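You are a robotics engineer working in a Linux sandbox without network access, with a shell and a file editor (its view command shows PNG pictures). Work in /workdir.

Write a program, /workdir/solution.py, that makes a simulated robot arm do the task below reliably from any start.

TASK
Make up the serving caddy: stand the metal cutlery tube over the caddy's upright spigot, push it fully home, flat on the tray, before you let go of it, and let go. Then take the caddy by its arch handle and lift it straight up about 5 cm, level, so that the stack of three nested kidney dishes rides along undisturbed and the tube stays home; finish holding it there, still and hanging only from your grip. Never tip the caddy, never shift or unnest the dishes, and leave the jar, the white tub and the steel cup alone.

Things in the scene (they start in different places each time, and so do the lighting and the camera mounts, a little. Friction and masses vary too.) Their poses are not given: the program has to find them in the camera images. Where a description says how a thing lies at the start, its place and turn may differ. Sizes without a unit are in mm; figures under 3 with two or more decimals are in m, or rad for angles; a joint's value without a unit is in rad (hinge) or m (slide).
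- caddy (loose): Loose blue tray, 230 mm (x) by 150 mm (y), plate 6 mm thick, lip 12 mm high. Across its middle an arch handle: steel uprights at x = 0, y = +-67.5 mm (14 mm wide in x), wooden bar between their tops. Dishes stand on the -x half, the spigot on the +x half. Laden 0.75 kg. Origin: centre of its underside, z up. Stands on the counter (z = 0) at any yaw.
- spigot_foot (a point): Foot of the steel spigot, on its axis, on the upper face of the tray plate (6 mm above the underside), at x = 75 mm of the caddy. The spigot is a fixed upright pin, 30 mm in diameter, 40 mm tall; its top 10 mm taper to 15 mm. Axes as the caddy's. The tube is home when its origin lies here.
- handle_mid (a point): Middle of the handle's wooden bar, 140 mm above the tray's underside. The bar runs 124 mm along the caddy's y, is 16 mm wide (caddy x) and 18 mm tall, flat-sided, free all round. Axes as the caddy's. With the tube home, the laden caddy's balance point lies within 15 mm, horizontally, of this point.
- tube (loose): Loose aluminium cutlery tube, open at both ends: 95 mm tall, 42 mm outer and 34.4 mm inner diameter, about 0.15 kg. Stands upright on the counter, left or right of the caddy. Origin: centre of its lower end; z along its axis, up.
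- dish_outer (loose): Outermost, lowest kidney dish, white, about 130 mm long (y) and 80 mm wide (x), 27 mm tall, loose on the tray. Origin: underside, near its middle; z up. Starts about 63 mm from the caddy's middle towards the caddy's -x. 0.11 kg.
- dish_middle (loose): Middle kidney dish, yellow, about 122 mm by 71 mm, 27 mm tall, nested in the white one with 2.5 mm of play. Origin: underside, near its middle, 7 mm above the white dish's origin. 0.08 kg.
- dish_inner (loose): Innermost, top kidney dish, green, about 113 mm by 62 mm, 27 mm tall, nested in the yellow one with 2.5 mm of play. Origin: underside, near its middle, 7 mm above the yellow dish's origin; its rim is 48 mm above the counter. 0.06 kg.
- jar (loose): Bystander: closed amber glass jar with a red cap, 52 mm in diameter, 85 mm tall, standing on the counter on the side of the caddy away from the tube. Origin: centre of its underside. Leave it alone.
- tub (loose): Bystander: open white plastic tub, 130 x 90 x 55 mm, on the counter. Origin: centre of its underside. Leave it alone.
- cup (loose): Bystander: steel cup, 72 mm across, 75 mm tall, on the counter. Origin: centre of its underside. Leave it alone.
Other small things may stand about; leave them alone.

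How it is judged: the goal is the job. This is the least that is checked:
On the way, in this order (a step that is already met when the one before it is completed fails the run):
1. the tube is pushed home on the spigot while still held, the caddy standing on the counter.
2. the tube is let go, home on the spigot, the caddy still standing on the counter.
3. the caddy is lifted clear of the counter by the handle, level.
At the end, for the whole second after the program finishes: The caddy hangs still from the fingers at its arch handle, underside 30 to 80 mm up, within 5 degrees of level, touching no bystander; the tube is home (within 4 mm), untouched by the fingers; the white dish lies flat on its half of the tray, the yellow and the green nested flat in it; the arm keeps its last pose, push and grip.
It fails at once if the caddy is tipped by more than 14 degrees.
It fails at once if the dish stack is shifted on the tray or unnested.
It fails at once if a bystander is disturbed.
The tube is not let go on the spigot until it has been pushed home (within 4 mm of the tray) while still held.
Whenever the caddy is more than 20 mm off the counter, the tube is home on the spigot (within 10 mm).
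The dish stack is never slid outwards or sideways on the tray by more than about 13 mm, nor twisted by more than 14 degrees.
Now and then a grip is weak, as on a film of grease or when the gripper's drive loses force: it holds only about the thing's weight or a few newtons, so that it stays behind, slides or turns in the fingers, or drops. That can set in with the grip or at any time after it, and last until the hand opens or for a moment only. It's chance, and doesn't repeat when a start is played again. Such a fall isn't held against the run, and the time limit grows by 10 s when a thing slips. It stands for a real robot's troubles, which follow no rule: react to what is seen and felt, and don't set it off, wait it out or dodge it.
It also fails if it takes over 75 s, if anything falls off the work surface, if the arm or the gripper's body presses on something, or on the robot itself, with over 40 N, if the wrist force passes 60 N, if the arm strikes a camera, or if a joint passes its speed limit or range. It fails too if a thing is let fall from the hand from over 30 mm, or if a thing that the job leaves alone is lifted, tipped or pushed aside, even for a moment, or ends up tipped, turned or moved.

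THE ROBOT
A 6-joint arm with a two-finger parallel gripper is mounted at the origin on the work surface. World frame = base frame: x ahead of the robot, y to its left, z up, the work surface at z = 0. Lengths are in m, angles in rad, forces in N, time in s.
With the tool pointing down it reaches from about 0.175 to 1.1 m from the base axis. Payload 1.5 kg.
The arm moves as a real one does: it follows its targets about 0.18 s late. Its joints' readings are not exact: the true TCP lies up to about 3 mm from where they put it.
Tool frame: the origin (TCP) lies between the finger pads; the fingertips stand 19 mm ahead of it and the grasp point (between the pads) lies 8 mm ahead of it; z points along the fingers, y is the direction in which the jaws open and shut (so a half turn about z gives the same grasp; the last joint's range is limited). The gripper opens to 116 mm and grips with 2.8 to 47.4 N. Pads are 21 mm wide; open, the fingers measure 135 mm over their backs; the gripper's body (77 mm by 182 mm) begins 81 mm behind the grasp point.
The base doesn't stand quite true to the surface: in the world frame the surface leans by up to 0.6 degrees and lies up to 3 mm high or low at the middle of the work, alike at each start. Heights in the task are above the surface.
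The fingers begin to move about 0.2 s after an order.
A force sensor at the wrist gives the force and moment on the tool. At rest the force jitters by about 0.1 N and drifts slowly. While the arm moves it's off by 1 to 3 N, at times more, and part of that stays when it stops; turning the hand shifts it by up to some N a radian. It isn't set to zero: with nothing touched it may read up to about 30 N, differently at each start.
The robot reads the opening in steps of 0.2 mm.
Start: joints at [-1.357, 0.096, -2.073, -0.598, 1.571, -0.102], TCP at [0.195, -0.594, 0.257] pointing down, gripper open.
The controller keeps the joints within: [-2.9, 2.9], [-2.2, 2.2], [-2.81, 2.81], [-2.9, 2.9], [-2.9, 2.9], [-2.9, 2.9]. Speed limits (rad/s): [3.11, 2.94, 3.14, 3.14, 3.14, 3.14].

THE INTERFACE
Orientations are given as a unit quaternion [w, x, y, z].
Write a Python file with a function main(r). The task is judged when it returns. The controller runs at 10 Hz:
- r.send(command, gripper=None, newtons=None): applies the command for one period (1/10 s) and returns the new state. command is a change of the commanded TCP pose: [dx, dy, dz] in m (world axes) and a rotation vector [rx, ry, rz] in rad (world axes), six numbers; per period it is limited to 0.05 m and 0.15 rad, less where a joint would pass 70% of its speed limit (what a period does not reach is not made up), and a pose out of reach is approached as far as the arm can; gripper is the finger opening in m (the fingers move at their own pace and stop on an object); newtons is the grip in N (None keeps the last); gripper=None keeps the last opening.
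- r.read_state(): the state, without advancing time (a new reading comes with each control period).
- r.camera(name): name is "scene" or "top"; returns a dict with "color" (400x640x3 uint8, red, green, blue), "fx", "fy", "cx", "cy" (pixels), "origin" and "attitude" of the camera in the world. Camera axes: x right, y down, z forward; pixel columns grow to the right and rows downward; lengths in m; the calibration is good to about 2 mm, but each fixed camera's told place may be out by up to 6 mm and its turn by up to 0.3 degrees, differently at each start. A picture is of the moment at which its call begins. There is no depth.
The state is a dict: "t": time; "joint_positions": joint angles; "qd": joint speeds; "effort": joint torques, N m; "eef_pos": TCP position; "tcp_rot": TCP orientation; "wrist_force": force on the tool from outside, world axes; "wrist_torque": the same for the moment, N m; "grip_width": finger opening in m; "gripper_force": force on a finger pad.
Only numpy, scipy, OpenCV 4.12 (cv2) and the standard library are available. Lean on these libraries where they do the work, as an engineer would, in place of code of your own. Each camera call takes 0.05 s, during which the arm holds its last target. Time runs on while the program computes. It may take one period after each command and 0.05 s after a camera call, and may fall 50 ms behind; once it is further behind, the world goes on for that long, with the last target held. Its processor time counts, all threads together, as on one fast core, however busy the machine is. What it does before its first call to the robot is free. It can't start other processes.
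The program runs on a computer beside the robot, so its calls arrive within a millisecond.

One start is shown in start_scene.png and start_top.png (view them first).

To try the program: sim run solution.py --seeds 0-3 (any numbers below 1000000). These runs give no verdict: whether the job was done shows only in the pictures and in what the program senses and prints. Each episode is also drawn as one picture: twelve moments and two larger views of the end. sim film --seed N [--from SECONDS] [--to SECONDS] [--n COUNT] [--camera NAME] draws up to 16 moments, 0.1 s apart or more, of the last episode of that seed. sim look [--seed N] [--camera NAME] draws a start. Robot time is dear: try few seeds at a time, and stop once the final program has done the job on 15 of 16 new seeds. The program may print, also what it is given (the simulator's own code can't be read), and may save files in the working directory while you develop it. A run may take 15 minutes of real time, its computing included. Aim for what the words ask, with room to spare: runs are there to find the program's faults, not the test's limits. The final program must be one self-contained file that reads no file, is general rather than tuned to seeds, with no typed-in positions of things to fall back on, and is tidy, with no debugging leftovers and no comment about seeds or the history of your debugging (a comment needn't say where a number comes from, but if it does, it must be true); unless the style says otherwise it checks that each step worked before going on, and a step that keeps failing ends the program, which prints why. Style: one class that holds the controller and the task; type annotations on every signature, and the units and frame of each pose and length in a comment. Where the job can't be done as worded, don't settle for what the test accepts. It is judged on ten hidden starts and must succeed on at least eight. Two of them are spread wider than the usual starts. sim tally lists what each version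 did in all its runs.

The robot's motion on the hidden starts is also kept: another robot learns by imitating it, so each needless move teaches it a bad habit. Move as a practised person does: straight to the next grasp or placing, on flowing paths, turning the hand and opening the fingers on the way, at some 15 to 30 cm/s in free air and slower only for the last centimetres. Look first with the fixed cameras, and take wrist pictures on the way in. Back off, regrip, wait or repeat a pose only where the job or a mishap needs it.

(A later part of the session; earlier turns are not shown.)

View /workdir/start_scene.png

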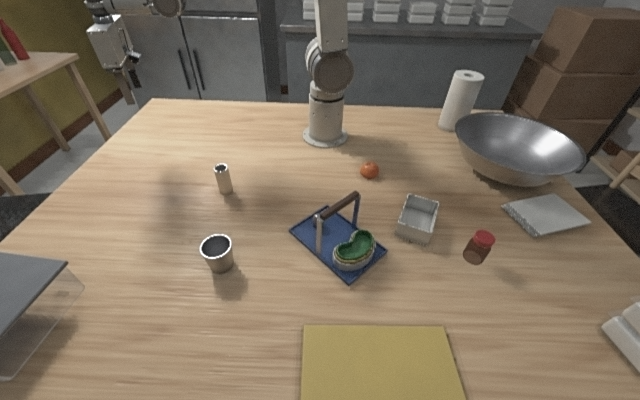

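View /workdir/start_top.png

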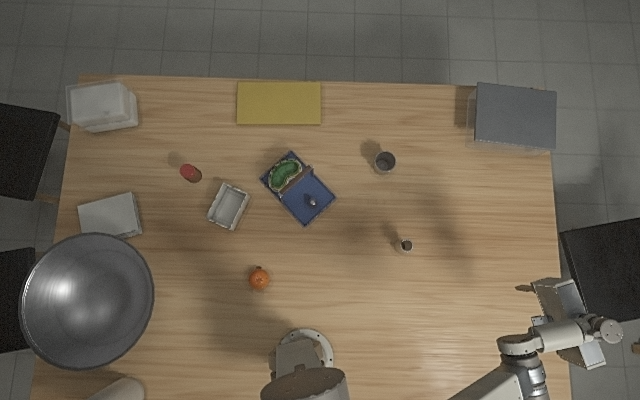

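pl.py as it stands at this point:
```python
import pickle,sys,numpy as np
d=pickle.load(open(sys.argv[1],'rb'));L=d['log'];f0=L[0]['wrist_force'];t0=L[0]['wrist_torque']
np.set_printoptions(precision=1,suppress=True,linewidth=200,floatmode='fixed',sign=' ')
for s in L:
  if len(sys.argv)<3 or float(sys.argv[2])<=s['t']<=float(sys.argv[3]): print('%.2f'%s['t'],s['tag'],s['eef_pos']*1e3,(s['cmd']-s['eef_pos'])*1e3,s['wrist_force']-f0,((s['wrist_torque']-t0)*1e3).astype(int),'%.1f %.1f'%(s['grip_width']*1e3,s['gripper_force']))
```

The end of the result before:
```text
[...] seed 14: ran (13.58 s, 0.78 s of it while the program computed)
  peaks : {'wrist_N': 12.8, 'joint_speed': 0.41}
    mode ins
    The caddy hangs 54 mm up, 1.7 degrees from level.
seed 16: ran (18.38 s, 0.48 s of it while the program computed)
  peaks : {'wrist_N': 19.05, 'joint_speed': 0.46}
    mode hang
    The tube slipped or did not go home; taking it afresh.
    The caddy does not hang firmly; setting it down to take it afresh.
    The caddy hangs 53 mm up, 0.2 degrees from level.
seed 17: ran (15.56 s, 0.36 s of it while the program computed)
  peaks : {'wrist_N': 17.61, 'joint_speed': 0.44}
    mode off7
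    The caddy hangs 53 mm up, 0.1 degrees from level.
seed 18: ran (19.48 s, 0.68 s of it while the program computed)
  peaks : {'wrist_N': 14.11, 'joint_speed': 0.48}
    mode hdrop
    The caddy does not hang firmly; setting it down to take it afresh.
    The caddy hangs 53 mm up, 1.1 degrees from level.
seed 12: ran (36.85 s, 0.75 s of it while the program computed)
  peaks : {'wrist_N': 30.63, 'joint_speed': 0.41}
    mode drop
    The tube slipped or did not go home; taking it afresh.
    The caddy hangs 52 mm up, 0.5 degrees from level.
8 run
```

```bash
cd /workdir; grep picture last.log; python3 pl.py data/r016.pkl 3 6.5;  python3 pl.py data/r016.pkl 12 15.5;python3 pl.py data/r014.pkl | grep push_home; python3 pl.py data/r017.pkl | grep push_home; python3 pl.py data/r012.pkl | grep -B2 -A2 set_down | tail -22; python3 pl.py data/r008.pkl 3 6
```

```text
seed 8 drawn, picture: /workdir/pics/film_51_8.png
seed 11 drawn, picture: /workdir/pics/film_51_11.png
seed 12 drawn, picture: /workdir/pics/film_51_12.png
seed 13 drawn, picture: /workdir/pics/film_51_13.png
seed 14 drawn, picture: /workdir/pics/film_51_14.png
seed 16 drawn, picture: /workdir/pics/film_51_16.png
seed 17 drawn, picture: /workdir/pics/film_51_17.png
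seed 18 drawn, picture: /workdir/pics/film_51_18.png
3.08 take_tube/glide [ 585.5 -254.2  140.6] [  3.3   1.2 -41.0] [-0.7  1.0  0.6] [ 167 -158 -126] 72.0 0.0
3.18 take_tube/glide [ 589.2 -254.0  121.0] [ -0.4   1.0 -35.9] [-0.9 -0.3  0.5] [ 135 -159 -115] 72.0 0.0
3.28 take_tube/glide [ 590.0 -253.9  103.2] [ -1.2   0.8 -26.8] [-1.0  0.2 -0.5] [ 153 -154 -121] 72.0 0.0
3.38 take_tube/glide [ 589.6 -253.5   89.5] [ -0.7   0.4 -16.1] [-1.1 -0.1  0.1] [ 161 -139 -116] 72.0 0.0
3.48 take_tube/close_on [ 589.3 -253.3   81.1] [-0.4  0.2 -7.6] [-0.8 -0.1 -0.1] [ 151 -134 -116] 72.0 0.0
3.58 take_tube/close_on [ 589.3 -253.3   77.4] [-0.5  0.3 -4.0] [-0.8  0.4 -0.1] [ 155 -150 -119] 72.0 0.0
3.68 take_tube/close_on [ 589.5 -253.4   76.3] [-0.6  0.3 -2.9] [-0.8  0.1  0.0] [ 150 -148 -120] 64.0 0.0
3.78 take_tube/close_on [ 589.5 -253.4   75.8] [-0.7  0.4 -2.4] [-0.5  0.3  0.3] [ 152 -149 -126] 51.5 0.0
3.88 take_tube/close_on [ 589.5 -253.5   75.5] [-0.7  0.4 -2.0] [-1.6  0.4  3.5] [ 241   82 -121] 41.0 25.0
3.98 take_tube/close_on [ 589.7 -253.5   75.5] [-0.9  0.5 -2.0] [-2.4  1.0  6.0] [ 423  259 -127] 41.0 25.0
4.08 carry_tube/glide [ 589.6 -253.5   75.4] [-0.8  0.4  1.0] [-0.5  0.1  0.8] [  67 -242 -106] 41.0 13.9
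4.18 carry_tube/halt [ 589.6 -253.5   75.4] [-0.8  0.4 -0.0] [-0.4 -0.1  0.8] [  78 -247 -115] 41.0 12.9
4.28 put_tube_down/set_down [ 589.6 -253.5   75.4] [-0.8  0.5 -0.9] [-0.2  0.0  0.5] [  62 -243 -126] 41.0 12.9
4.38 set_down/open_past [ 589.6 -253.5   75.4] [-0.8  0.4 -0.9] [-0.2 -0.1  0.5] [  58 -241 -114] 41.0 12.9
4.48 set_down/open_past [ 589.6 -253.5   75.4] [-0.8  0.4 -0.9] [-0.5  0.2  0.6] [  65 -241 -121] 41.0 12.9
4.58 set_down/open_past [ 589.2 -253.3   74.9] [-0.4  0.2 -0.5] [-0.7 -0.1 -0.1] [ 129 -127 -114] 49.0 0.0
4.68 set_down/open_past [ 589.2 -253.3   74.9] [-0.4  0.2 -0.5] [-0.8 -0.0  0.1] [ 141 -137 -113] 61.5 0.0
4.78 take_tube/glide [ 589.2 -253.3   74.9] [-0.4  0.2 -1.5] [-0.5  0.2  0.1] [ 141 -130 -105] 70.5 0.0
4.88 take_tube/close_on [ 589.2 -253.3   74.9] [-0.4  0.2 -1.5] [-0.8  0.0 -0.2] [ 138 -130 -106] 71.8 0.0
4.98 take_tube/close_on [ 589.1 -253.2   74.9] [-0.3  0.1 -1.4] [-0.8  0.0  0.1] [ 137 -132 -121] 72.0 0.0
5.08 take_tube/close_on [ 588.6 -253.0   74.5] [ 0.2 -0.1 -1.1] [-0.5  0.2 -0.3] [ 147 -139 -106] 64.0 0.0
5.18 take_tube/close_on [ 588.5 -252.9   74.5] [ 0.3 -0.2 -1.0] [-0.4  0.3 -0.0] [ 152 -134 -128] 51.5 0.0
5.28 take_tube/close_on [ 588.6 -252.9   74.5] [ 0.2 -0.2 -1.0] [-1.1  0.8  0.9] [ 240  -36 -125] 40.8 24.9
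5.38 take_tube/close_on [ 588.6 -252.9   74.5] [ 0.2 -0.1 -1.0] [-0.5  0.2  0.8] [ 168 -173 -122] 40.8 24.9
5.48 carry_tube/glide [ 588.6 -252.9   74.5] [ 0.2 -0.1  1.9] [-0.5  0.4  1.0] [ 153 -174 -121] 40.8 24.9
5.58 carry_tube/glide [ 588.5 -252.9   74.5] [ 0.3 -0.2 10.5] [ 0.1 -0.1  0.4] [  56 -311 -112] 40.8 25.0
5.68 carry_tube/glide [ 586.9 -252.0   76.5] [ 1.9 -1.1 22.9] [-1.2  0.5 -2.8] [ 143 -123 -111] 40.8 24.9
5.78 carry_tube/glide [ 586.4 -251.7   87.0] [ 2.7 -1.1 32.3] [-1.1  0.0 -2.5] [ 139 -145 -117] 40.8 24.9
5.88 carry_tube/glide [ 585.5 -251.2  102.7] [  6.2   1.6  33.6] [-0.7  0.5 -2.3] [ 144 -145 -116] 40.8 24.9
5.98 carry_tube/glide [ 585.6 -250.9  119.5] [ 11.3   7.6  29.0] [-1.3  0.7 -1.8] [ 123 -103 -122] 40.8 24.9
6.08 carry_tube/glide [ 589.1 -248.2  134.9] [ 15.5  14.5  21.6] [-1.4 -0.2 -1.5] [  85 -107 -117] 40.8 24.9
6.18 carry_tube/glide [ 596.1 -241.3  146.8] [ 19.5  20.9  13.7] [-1.9 -0.2 -1.8] [  88  -84 -113] 40.8 24.9
6.28 carry_tube/glide [ 606.8 -230.4  155.0] [ 23.1  27.4   5.8] [-1.3  0.1 -0.9] [  76 -114 -118] 40.8 24.9
6.38 carry_tube/glide [ 620.2 -215.7  161.5] [24.5 30.9 -0.7] [-0.7 -0.2 -0.9] [ 122 -119 -107] 40.8 24.9
6.48 carry_tube/glide [ 635.1 -198.5  164.6] [24.6 31.9 -3.7] [-0.2 -0.7 -1.5] [ 111 -149 -117] 40.8 24.9
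12.08 lift_caddy/glide [ 611.2    7.8  187.8] [ -7.4 -11.6 -19.4] [ 0.2  0.2 -0.2] [-78  22 106] 61.9 0.0
12.18 lift_caddy/glide [ 607.4    3.2  181.4] [ -3.7  -7.2 -27.4] [-0.5 -0.2  0.8] [-78  31  96] 61.9 0.0
12.28 lift_caddy/glide [ 605.8    0.9  170.1] [ -2.1  -4.8 -24.7] [ 0.2  0.2  0.7] [-67  18  96] 61.9 0.0
12.38 lift_caddy/glide [604.4  -0.9 156.5] [ -0.6  -3.0 -14.0] [-0.0 -0.5 -0.1] [-85  12 101] 61.9 0.0
12.48 lift_caddy/wait [603.3  -2.3 147.4] [ 0.4 -1.6 -4.9] [ 0.0 -0.3 -0.2] [-89   5 110] 61.9 0.0
12.58 lift_caddy/wait [603.4  -3.3 144.3] [ 0.3 -0.6 -1.8] [ 0.0  0.1 -0.2] [-74   3 112] 61.9 0.0
12.68 lift_caddy/wait [604.0  -3.9 144.2] [-0.3 -0.0 -1.7] [ 0.2 -0.1 -0.1] [-80  13 103] 53.9 0.0
12.78 lift_caddy/close_on [604.3  -4.2 144.3] [-0.5  0.3 -1.8] [ 0.1 -0.1  0.1] [-70   9  98] 41.4 0.0
12.88 lift_caddy/close_on [604.1  -4.3 144.1] [-0.4  0.4 -1.6] [ 0.0 -0.0 -0.1] [-76  23  99] 28.3 0.0
12.98 lift_caddy/close_on [604.0  -4.5 143.8] [-0.3  0.6 -1.3] [ 3.4 -0.8 -0.6] [-155 -533  -96] 15.8 43.9
13.08 lift_caddy/close_on [604.1  -4.5 143.8] [-0.3  0.6 -1.3] [-2.6  1.9  4.1] [ 273  593   76] 15.6 47.0
13.23 raise_caddy/glide [604.1  -4.5 143.8] [-0.3  0.6  1.6] [-3.3  2.3  5.3] [ 301  778   73] 15.6 47.0
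13.33 raise_caddy/glide [604.1  -4.5 143.8] [-0.3  0.6  8.4] [-3.3  1.9  5.0] [ 284  737   71] 15.6 47.0
13.43 raise_caddy/glide [602.0  -4.3 144.0] [  1.7   0.4  15.1] [ 0.6  0.0 -8.4] [-107 -242   97] 15.6 47.0
13.53 raise_caddy/glide [599.7  -4.1 148.5] [  4.0   0.1  17.6] [ 0.2 -0.0 -7.8] [-54  36 113] 15.6 47.0
13.63 raise_caddy/glide [599.0  -4.1 156.1] [  4.7   0.2  16.9] [-2.5 -4.3 -6.2] [-631  308  121] 16.0 3.0
13.73 lift_caddy/halt [600.8  -4.1 164.5] [ 3.0  0.2 -8.4] [-0.6 -0.1 -5.1] [-65 138  93] 16.0 2.8
13.83 lift_caddy/set_down [603.0  -4.4 165.6] [  0.7   0.5 -16.5] [-3.8 -0.8  6.0] [-224  891  100] 16.0 2.8
13.93 set_down/halt [605.5  -4.8 162.0] [-1.7  0.8  3.7] [-0.8 -2.1  4.5] [-442  259  122] 16.0 2.8
14.03 set_down/open_past [605.9  -4.7 162.0] [-2.1  0.8  3.7] [ 2.1 -0.4 -2.1] [-126 -393  109] 15.6 47.0
14.13 set_down/open_past [603.6  -4.5 162.1] [ 0.1  0.5  3.5] [-0.1 -0.1 -6.9] [ -57 -182   95] 15.6 47.0
14.23 set_down/open_past [604.1  -4.5 164.7] [-0.3  0.6  1.0] [ 0.4  0.0  0.2] [-71  11 107] 23.6 0.0
14.33 lift_caddy/wait [604.3  -4.5 166.2] [-0.6  0.6 -0.6] [ 0.0 -0.0 -0.1] [-77  -9  92] 36.1 0.0
14.43 lift_caddy/wait [604.2  -4.5 166.4] [-0.4  0.6 -0.8] [ 0.0 -0.2 -0.1] [-78   8  89] 49.2 0.0
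14.58 lift_caddy/glide [604.0  -4.5 166.4] [-0.3  0.6 -3.7] [ 0.2  0.1 -0.2] [-83   2 102] 61.3 0.0
14.68 lift_caddy/glide [604.1  -4.5 166.4] [ -0.3   0.6 -12.3] [-0.1  0.2 -0.1] [-82  14  83] 61.9 0.0
14.78 lift_caddy/glide [605.9  -4.7 164.5] [ -2.1   0.8 -19.0] [ 0.3 -0.1  0.1] [-105   22  108] 61.9 0.0
14.88 lift_caddy/glide [607.9  -4.9 158.1] [ -4.1   1.0 -15.5] [ 0.6  0.1  0.4] [-62 -22  97] 61.9 0.0
14.98 lift_caddy/wait [606.7  -4.7 149.9] [-2.9  0.8 -7.4] [ 0.3 -0.1 -0.0] [-67  20  99] 61.9 0.0
15.08 lift_caddy/wait [604.7  -4.5 145.1] [-1.0  0.6 -2.5] [ 0.1 -0.0 -0.2] [-78  31 113] 61.9 0.0
15.18 lift_caddy/wait [604.3  -4.5 144.0] [-0.5  0.5 -1.5] [ 0.1 -0.1 -0.0] [-78  26  99] 53.9 0.0
15.28 lift_caddy/close_on [604.4  -4.5 144.1] [-0.6  0.5 -1.6] [ 0.1 -0.0 -0.1] [-86  10 104] 41.4 0.0
15.38 lift_caddy/close_on [604.3  -4.5 144.1] [-0.6  0.5 -1.5] [ 0.2  0.0 -0.0] [-75   8 116] 28.3 0.0
15.48 lift_caddy/close_on [604.1  -4.5 143.9] [-0.4  0.6 -1.4] [ 2.0 -1.6 -1.0] [-268 -372  159] 15.8 43.8
5.98 seat_tube/push_home [ 674.2 -148.2  131.1] [ 3.6  1.1 -8.5] [ 0.3  0.1 -2.0] [ 30 -27  23] 41.6 2.8
6.08 seat_tube/push_home [ 675.4 -147.8  125.5] [ 2.4  0.7 -5.9] [ 0.3  0.3 -1.7] [ 4 -7  8] 41.6 2.8
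6.18 seat_tube/push_home [ 676.5 -147.8  122.6] [ 1.2  0.7 -6.1] [ 0.3  0.3 -1.9] [ 15   0   9] 41.6 2.8
6.28 seat_tube/push_home [ 677.4 -147.8  120.1] [ 0.4  0.7 -6.5] [-0.1  0.6 -1.3] [  0 -22  15] 41.6 2.8
6.38 seat_tube/push_home [ 677.9 -147.8  117.2] [-0.1  0.7 -6.7] [ 0.3 -0.0 -1.8] [  6   6  16] 41.6 2.8
6.48 seat_tube/push_home [ 678.3 -147.8  114.3] [-0.5  0.7 -6.7] [ 0.3  0.4 -1.1] [  5 -17  16] 41.6 2.8
6.58 seat_tube/push_home [ 678.6 -147.9  111.4] [-0.8  0.7 -6.8] [ 0.2  0.2 -1.4] [-1 10  9] 41.6 2.8
6.68 seat_tube/push_home [ 678.9 -147.9  108.5] [-1.1  0.8 -6.9] [-0.4  0.3 -1.3] [-24 190  26] 41.6 2.8
6.78 seat_tube/push_home [ 679.2 -148.1  105.7] [-1.7  0.9 -7.1] [-0.5  0.2 -1.8] [-19 225  29] 41.6 2.8
6.88 seat_tube/push_home [ 679.6 -148.2  103.1] [-2.4  1.0 -7.5] [-0.7  0.0 -1.5] [-22 216   4] 41.6 2.8
6.98 seat_tube/push_home [ 680.0 -148.3  100.6] [-3.1  1.1 -8.0] [-0.9  0.3 -1.2] [-20 213   8] 41.6 2.8
7.08 seat_tube/push_home [ 679.8 -148.2   97.6] [-3.1  0.9 -8.0] [ 0.3  0.0 -1.6] [ -9 -16  16] 41.6 2.8
7.18 seat_tube/push_home [ 678.5 -147.8   93.7] [-1.9  0.5 -7.2] [ 0.4 -0.1 -1.6] [  7 -10  14] 41.6 2.8
7.28 seat_tube/push_home [ 677.6 -147.5   90.0] [-0.9  0.2 -6.5] [ 0.4 -0.0 -1.6] [  8  15   5] 41.6 2.8
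7.38 seat_tube/push_home [ 677.2 -147.4   86.9] [-0.5  0.1 -4.2] [ 0.1  0.2 -1.3] [ 4 -8  5] 41.6 2.8
7.48 seat_tube/push_home [ 677.0 -147.3   84.6] [-0.3  0.0 -2.8] [ 0.0  0.1 -1.5] [ 3 -7  2] 41.6 2.8
7.58 seat_tube/push_home [ 677.0 -147.3   83.4] [-0.3  0.0 -2.5] [ 0.3  0.1 -1.6] [ 2  1  5] 41.6 2.8
7.68 seat_tube/push_home [ 677.2 -147.4   82.8] [-0.5  0.1 -2.8] [-0.6  0.2  2.1] [  55  116   14] 41.6 2.8
7.78 seat_tube/push_home [ 677.7 -147.6   82.6] [-1.0  0.3 -3.5] [-1.0  0.1  5.5] [ 36 266  -7] 41.6 2.8
7.96 seat_tube/push_home [627.5 -18.0 133.0] [ -1.2  -1.1 -10.8] [-0.5  0.1 -1.9] [ 140   53  423] 42.0 25.0
8.06 seat_tube/push_home [626.5 -18.5 126.2] [-0.2 -0.5 -7.0] [-0.1 -0.1 -1.3] [ 143   56  409] 42.0 25.0
8.16 seat_tube/push_home [626.6 -18.8 122.6] [-0.3 -0.3 -6.4] [ 0.2 -0.1 -1.2] [ 131   56  435] 42.0 25.0
8.26 seat_tube/push_home [626.8 -19.0 119.7] [-0.5 -0.1 -6.5] [-0.9 -0.7 -0.1] [-77 314 420] 42.0 25.0
8.36 seat_tube/push_home [626.8 -19.3 116.8] [-0.8 -0.0 -6.6] [-1.5 -1.0  0.1] [-108  360  430] 42.0 25.0
8.46 seat_tube/push_home [626.4 -19.5 113.6] [-0.9 -0.1 -6.4] [-1.8 -0.6  0.3] [-60 424 421] 42.0 25.0
8.56 seat_tube/push_home [625.9 -19.8 110.2] [-0.9 -0.1 -6.1] [-0.7 -0.5 -1.2] [ 102  163  425] 42.0 25.0
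8.66 seat_tube/push_home [625.5 -20.0 107.2] [-0.5  0.2 -6.0] [-0.4  0.3 -1.0] [ 136   48  422] 42.0 25.0
8.76 seat_tube/push_home [625.3 -20.1 104.2] [-0.3  0.3 -6.0] [-0.4  0.5 -1.6] [ 149   34  419] 42.0 25.0
8.86 seat_tube/push_home [625.2 -20.2 101.2] [-0.2  0.4 -6.0] [-0.0  0.1 -1.2] [ 145   38  424] 42.0 25.0
8.96 seat_tube/push_home [625.2 -20.2  98.2] [-0.2  0.4 -6.0] [-0.4  0.0 -1.4] [ 151   38  423] 42.0 25.0
9.06 seat_tube/push_home [625.2 -20.3  95.2] [-0.1  0.4 -6.0] [ 0.2 -0.2 -1.2] [ 143   57  431] 42.0 25.0
9.16 seat_tube/push_home [625.1 -20.3  92.2] [-0.1  0.4 -6.0] [-0.0  0.1 -1.3] [ 144   40  419] 42.0 25.0
9.26 seat_tube/push_home [625.1 -20.3  89.2] [-0.1  0.4 -6.0] [-0.2  0.3 -1.3] [ 147   40  409] 42.0 25.0
9.36 seat_tube/push_home [625.1 -20.3  86.2] [-0.1  0.4 -3.9] [-0.1 -0.0 -1.5] [ 146   31  415] 42.0 25.0
9.46 seat_tube/push_home [624.9 -20.3  84.0] [ 0.1  0.4 -2.7] [ 0.0  0.1 -1.5] [ 138   31  435] 42.0 25.0
9.56 seat_tube/push_home [625.0 -20.3  82.9] [-0.0  0.4 -2.4] [-0.3 -0.0 -1.2] [ 141   40  416] 42.0 25.0
9.66 seat_tube/push_home [625.2 -20.3  82.2] [-0.2  0.5 -2.6] [-1.7  0.1  2.7] [ 190  273  419] 42.0 25.0
9.76 seat_tube/push_home [626.0 -20.4  82.1] [-0.9  0.6 -3.4] [-2.4  0.3  8.3] [ 207  554  422] 42.0 25.0
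7.19 set_down/open_past [ 419.0  170.4  163.9] [-0.1 -2.1 -1.2] [-0.3 -0.0  0.4] [-16  -1   6] 43.9 0.0
7.29 set_down/open_past [ 418.8  169.5  163.7] [ 0.0 -1.3 -1.0] [-0.3  0.2 -0.0] [-10 -19   3] 52.1 0.0
7.39 set_down/open_past [ 418.8  168.9  163.5] [ 0.1 -0.7 -0.9] [-0.1 -0.1  0.3] [ -2 -31   3] 64.6 0.0
7.49 seat_tube/open_past [ 418.8  168.5  163.5] [ 0.0 -0.2 -0.8] [-0.3 -0.1  0.2] [ -2 -19   2] 71.1 0.0
7.59 find_tube_again/glide [ 418.8  168.1  163.5] [ 0.0  0.1  1.8] [-0.1 -0.0  0.4] [  0 -28  22] 72.0 0.0
--
22.50 stand_tube_up/wait [ 382.8  204.8  103.9] [-0.6 -0.0 -6.3] [ 0.1 -0.1 -1.7] [-477 -519 -755] 42.6 24.4
22.60 stand_tube_up/wait [ 382.9  204.7  100.9] [-0.7  0.1 -3.3] [ 0.5  0.0 -1.4] [-473 -526 -756] 42.6 24.4
22.70 stand_tube_up/set_down [ 383.1  204.6   99.9] [-0.9  0.2 -5.4] [ 0.3  0.4 -1.3] [-450 -515 -755] 42.6 24.4
22.80 stand_tube_up/set_down [ 383.3  204.5   98.3] [-1.1  0.3 -6.8] [ 0.2  0.1 -0.8] [-464 -511 -770] 42.6 24.4
22.90 stand_tube_up/set_down [ 383.0  204.4   95.3] [-0.8  0.4 -6.7] [ 0.5  0.1 -1.2] [-453 -522 -759] 42.6 24.4
23.00 stand_tube_up/set_down [ 382.6  204.3   91.8] [-0.4  0.5 -6.3] [ 0.8  0.1 -1.0] [-478 -504 -779] 42.6 24.4
23.10 stand_tube_up/set_down [ 382.4  204.3   88.6] [-0.1  0.5 -6.0] [ 0.2  0.3 -1.0] [-472 -518 -772] 42.6 24.4
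23.20 stand_tube_up/set_down [ 382.3  204.3   85.5] [-0.1  0.5 -5.9] [ 0.3  0.2 -1.0] [-463 -515 -766] 42.6 24.4
23.30 stand_tube_up/set_down [ 382.3  204.3   82.5] [-0.1  0.5 -5.9] [ 0.6 -0.0 -0.8] [-454 -500 -752] 42.6 24.4
23.40 stand_tube_up/set_down [ 382.5  204.7   79.9] [-0.3  0.1 -6.3] [-3.0 -0.7  9.2] [ 809  532 -331] 42.6 24.5
23.50 set_down/halt [ 384.0  206.1   79.3] [-1.8 -1.3  0.6] [-7.0 -3.8 31.3] [ 3511  2564   477] 42.6 24.7
23.60 set_down/open_past [ 384.1  206.1   79.3] [-1.8 -1.3  0.6] [-5.2 -2.7 25.4] [ 2856  1868   147] 42.4 24.5
23.70 set_down/open_past [ 384.1  205.6   79.6] [-1.9 -0.8  0.3] [-0.0  0.1  8.8] [ 955  -33 -751] 42.4 24.3
23.80 set_down/open_past [ 382.8  204.8   78.8] [-0.6 -0.0  1.1] [ 0.3  0.2 -0.2] [-276 -426 -762] 50.6 0.0
23.90 stand_tube_up/glide [ 382.3  204.6   79.1] [-0.0  0.1  3.6] [ 0.6  0.4  0.2] [-289 -417 -751] 63.1 0.0
24.00 stand_tube_up/glide [ 381.8  204.5   81.2] [  0.4   0.3  10.2] [ 0.5  0.1 -0.5] [-288 -449 -762] 70.9 0.0
3.04 take_tube/glide [ 547.2 -404.2  197.0] [ 29.7  12.4 -17.9] [-1.2  0.4  0.6] [ -98 -144   26] 72.0 0.0
3.14 take_tube/glide [ 563.2 -395.9  187.6] [ 22.4   8.7 -24.5] [-0.6  1.5  0.5] [-116 -139   33] 72.0 0.0
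3.24 take_tube/glide [ 575.0 -389.7  174.5] [ 15.6   5.2 -32.2] [-0.1  1.3 -0.2] [-113 -135   28] 72.0 0.0
3.34 take_tube/glide [ 583.1 -385.6  157.4] [  8.6   1.6 -39.2] [ 0.4  0.9  0.3] [-115 -143   28] 72.0 0.0
3.44 take_tube/glide [ 588.2 -384.1  137.5] [  3.5   0.1 -38.8] [-0.5  1.7 -0.1] [-122 -126   22] 72.0 0.0
3.54 take_tube/glide [ 591.3 -384.4  118.0] [  0.4   0.4 -33.3] [-0.6  1.2 -1.1] [-129 -132   23] 72.0 0.0
3.64 take_tube/glide [ 592.8 -385.0  101.5] [ -1.1   1.0 -25.3] [-0.4  0.8 -0.1] [-148 -126   29] 72.0 0.0
3.74 take_tube/glide [ 592.8 -385.0   88.6] [ -1.2   1.0 -15.2] [-0.2  0.6 -0.2] [-135 -120   29] 72.0 0.0
3.84 take_tube/close_on [ 592.1 -384.4   80.1] [-0.5  0.4 -6.7] [-0.1  0.7 -0.5] [-130  -96   24] 72.0 0.0
3.94 take_tube/close_on [ 592.0 -384.3   76.8] [-0.3  0.4 -3.3] [-0.4  1.0 -0.5] [-128 -108   27] 72.0 0.0
4.04 take_tube/close_on [ 592.2 -384.5   76.1] [-0.6  0.5 -2.6] [-0.7  1.1 -0.1] [-140 -123   28] 64.0 0.0
4.14 take_tube/close_on [ 592.3 -384.6   75.8] [-0.6  0.6 -2.3] [-0.7  1.0  0.0] [-125 -100   28] 51.5 0.0
4.24 take_tube/close_on [ 592.3 -384.6   75.5] [-0.7  0.6 -2.0] [-1.8  1.5  3.0] [  2  75  43] 42.0 25.0
4.34 take_tube/close_on [ 592.5 -384.7   75.5] [-0.8  0.7 -2.0] [-1.4  1.9  4.2] [  54  108   31] 42.0 25.0
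4.44 carry_tube/glide [ 592.5 -384.7   75.3] [-0.8  0.7  1.1] [-0.8  1.1  3.8] [-86 -73  41] 42.6 2.8
4.54 carry_tube/halt [ 592.5 -384.7   75.3] [-0.8  0.7 -0.0] [-0.7  1.3  3.6] [-84 -95  43] 42.6 2.8
4.64 put_tube_down/set_down [ 592.5 -384.7   75.3] [-0.8  0.7 -0.8] [-0.6  1.3  3.8] [-84 -83  34] 42.6 2.8
4.74 set_down/open_past [ 592.5 -384.7   75.4] [-0.8  0.7 -0.9] [-1.0  1.4  5.2] [-45 -32  34] 41.6 47.0
4.84 set_down/open_past [ 592.5 -384.7   75.4] [-0.8  0.7 -0.9] [-1.0  1.7  5.2] [-56 -27  25] 41.6 47.0
4.94 set_down/open_past [ 592.2 -384.4   75.0] [-0.5  0.5 -0.5] [-0.5  1.0  0.0] [-132 -114   20] 49.8 0.0
5.04 take_tube/glide [ 591.9 -384.2   74.8] [-0.2  0.2 -1.3] [-0.5  0.8  0.3] [-136 -108   28] 62.3 0.0
5.14 take_tube/close_on [ 591.9 -384.2   74.7] [-0.2  0.2 -1.3] [-0.4  0.9  0.2] [-135 -123   28] 70.7 0.0
5.24 take_tube/close_on [ 591.9 -384.2   74.7] [-0.2  0.2 -1.3] [-0.4  1.2  0.2] [-129 -112   18] 71.8 0.0
5.34 take_tube/close_on [ 591.9 -384.2   74.7] [-0.2  0.2 -1.3] [-0.4  1.0  0.4] [-127 -113   16] 64.0 0.0
5.44 take_tube/close_on [ 591.8 -384.2   74.7] [-0.1  0.2 -1.2] [-0.6  0.8  0.2] [-146 -125   39] 51.5 0.0
5.54 take_tube/close_on [ 591.7 -384.1   74.6] [-0.0  0.1 -1.1] [-0.8  1.2  1.7] [-56 -73  29] 42.0 25.0
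5.64 take_tube/close_on [ 591.7 -384.1   74.6] [-0.0  0.1 -1.1] [-0.5  1.5  1.4] [-69 -82  35] 42.0 25.0
5.74 carry_tube/glide [ 591.7 -384.1   74.5] [-0.0  0.1  1.9] [ 0.4  2.3  0.5] [   8 -245   23] 40.8 25.0
5.84 carry_tube/glide [ 591.4 -383.8   74.3] [ 0.3 -0.2 11.0] [ 0.8  0.3  3.5] [-377 -443   24] 40.8 25.0
5.94 carry_tube/glide [ 589.6 -382.5   76.0] [ 2.0 -1.5 24.2] [-0.6  1.0 -2.3] [-126  -91   24] 40.8 25.0
```

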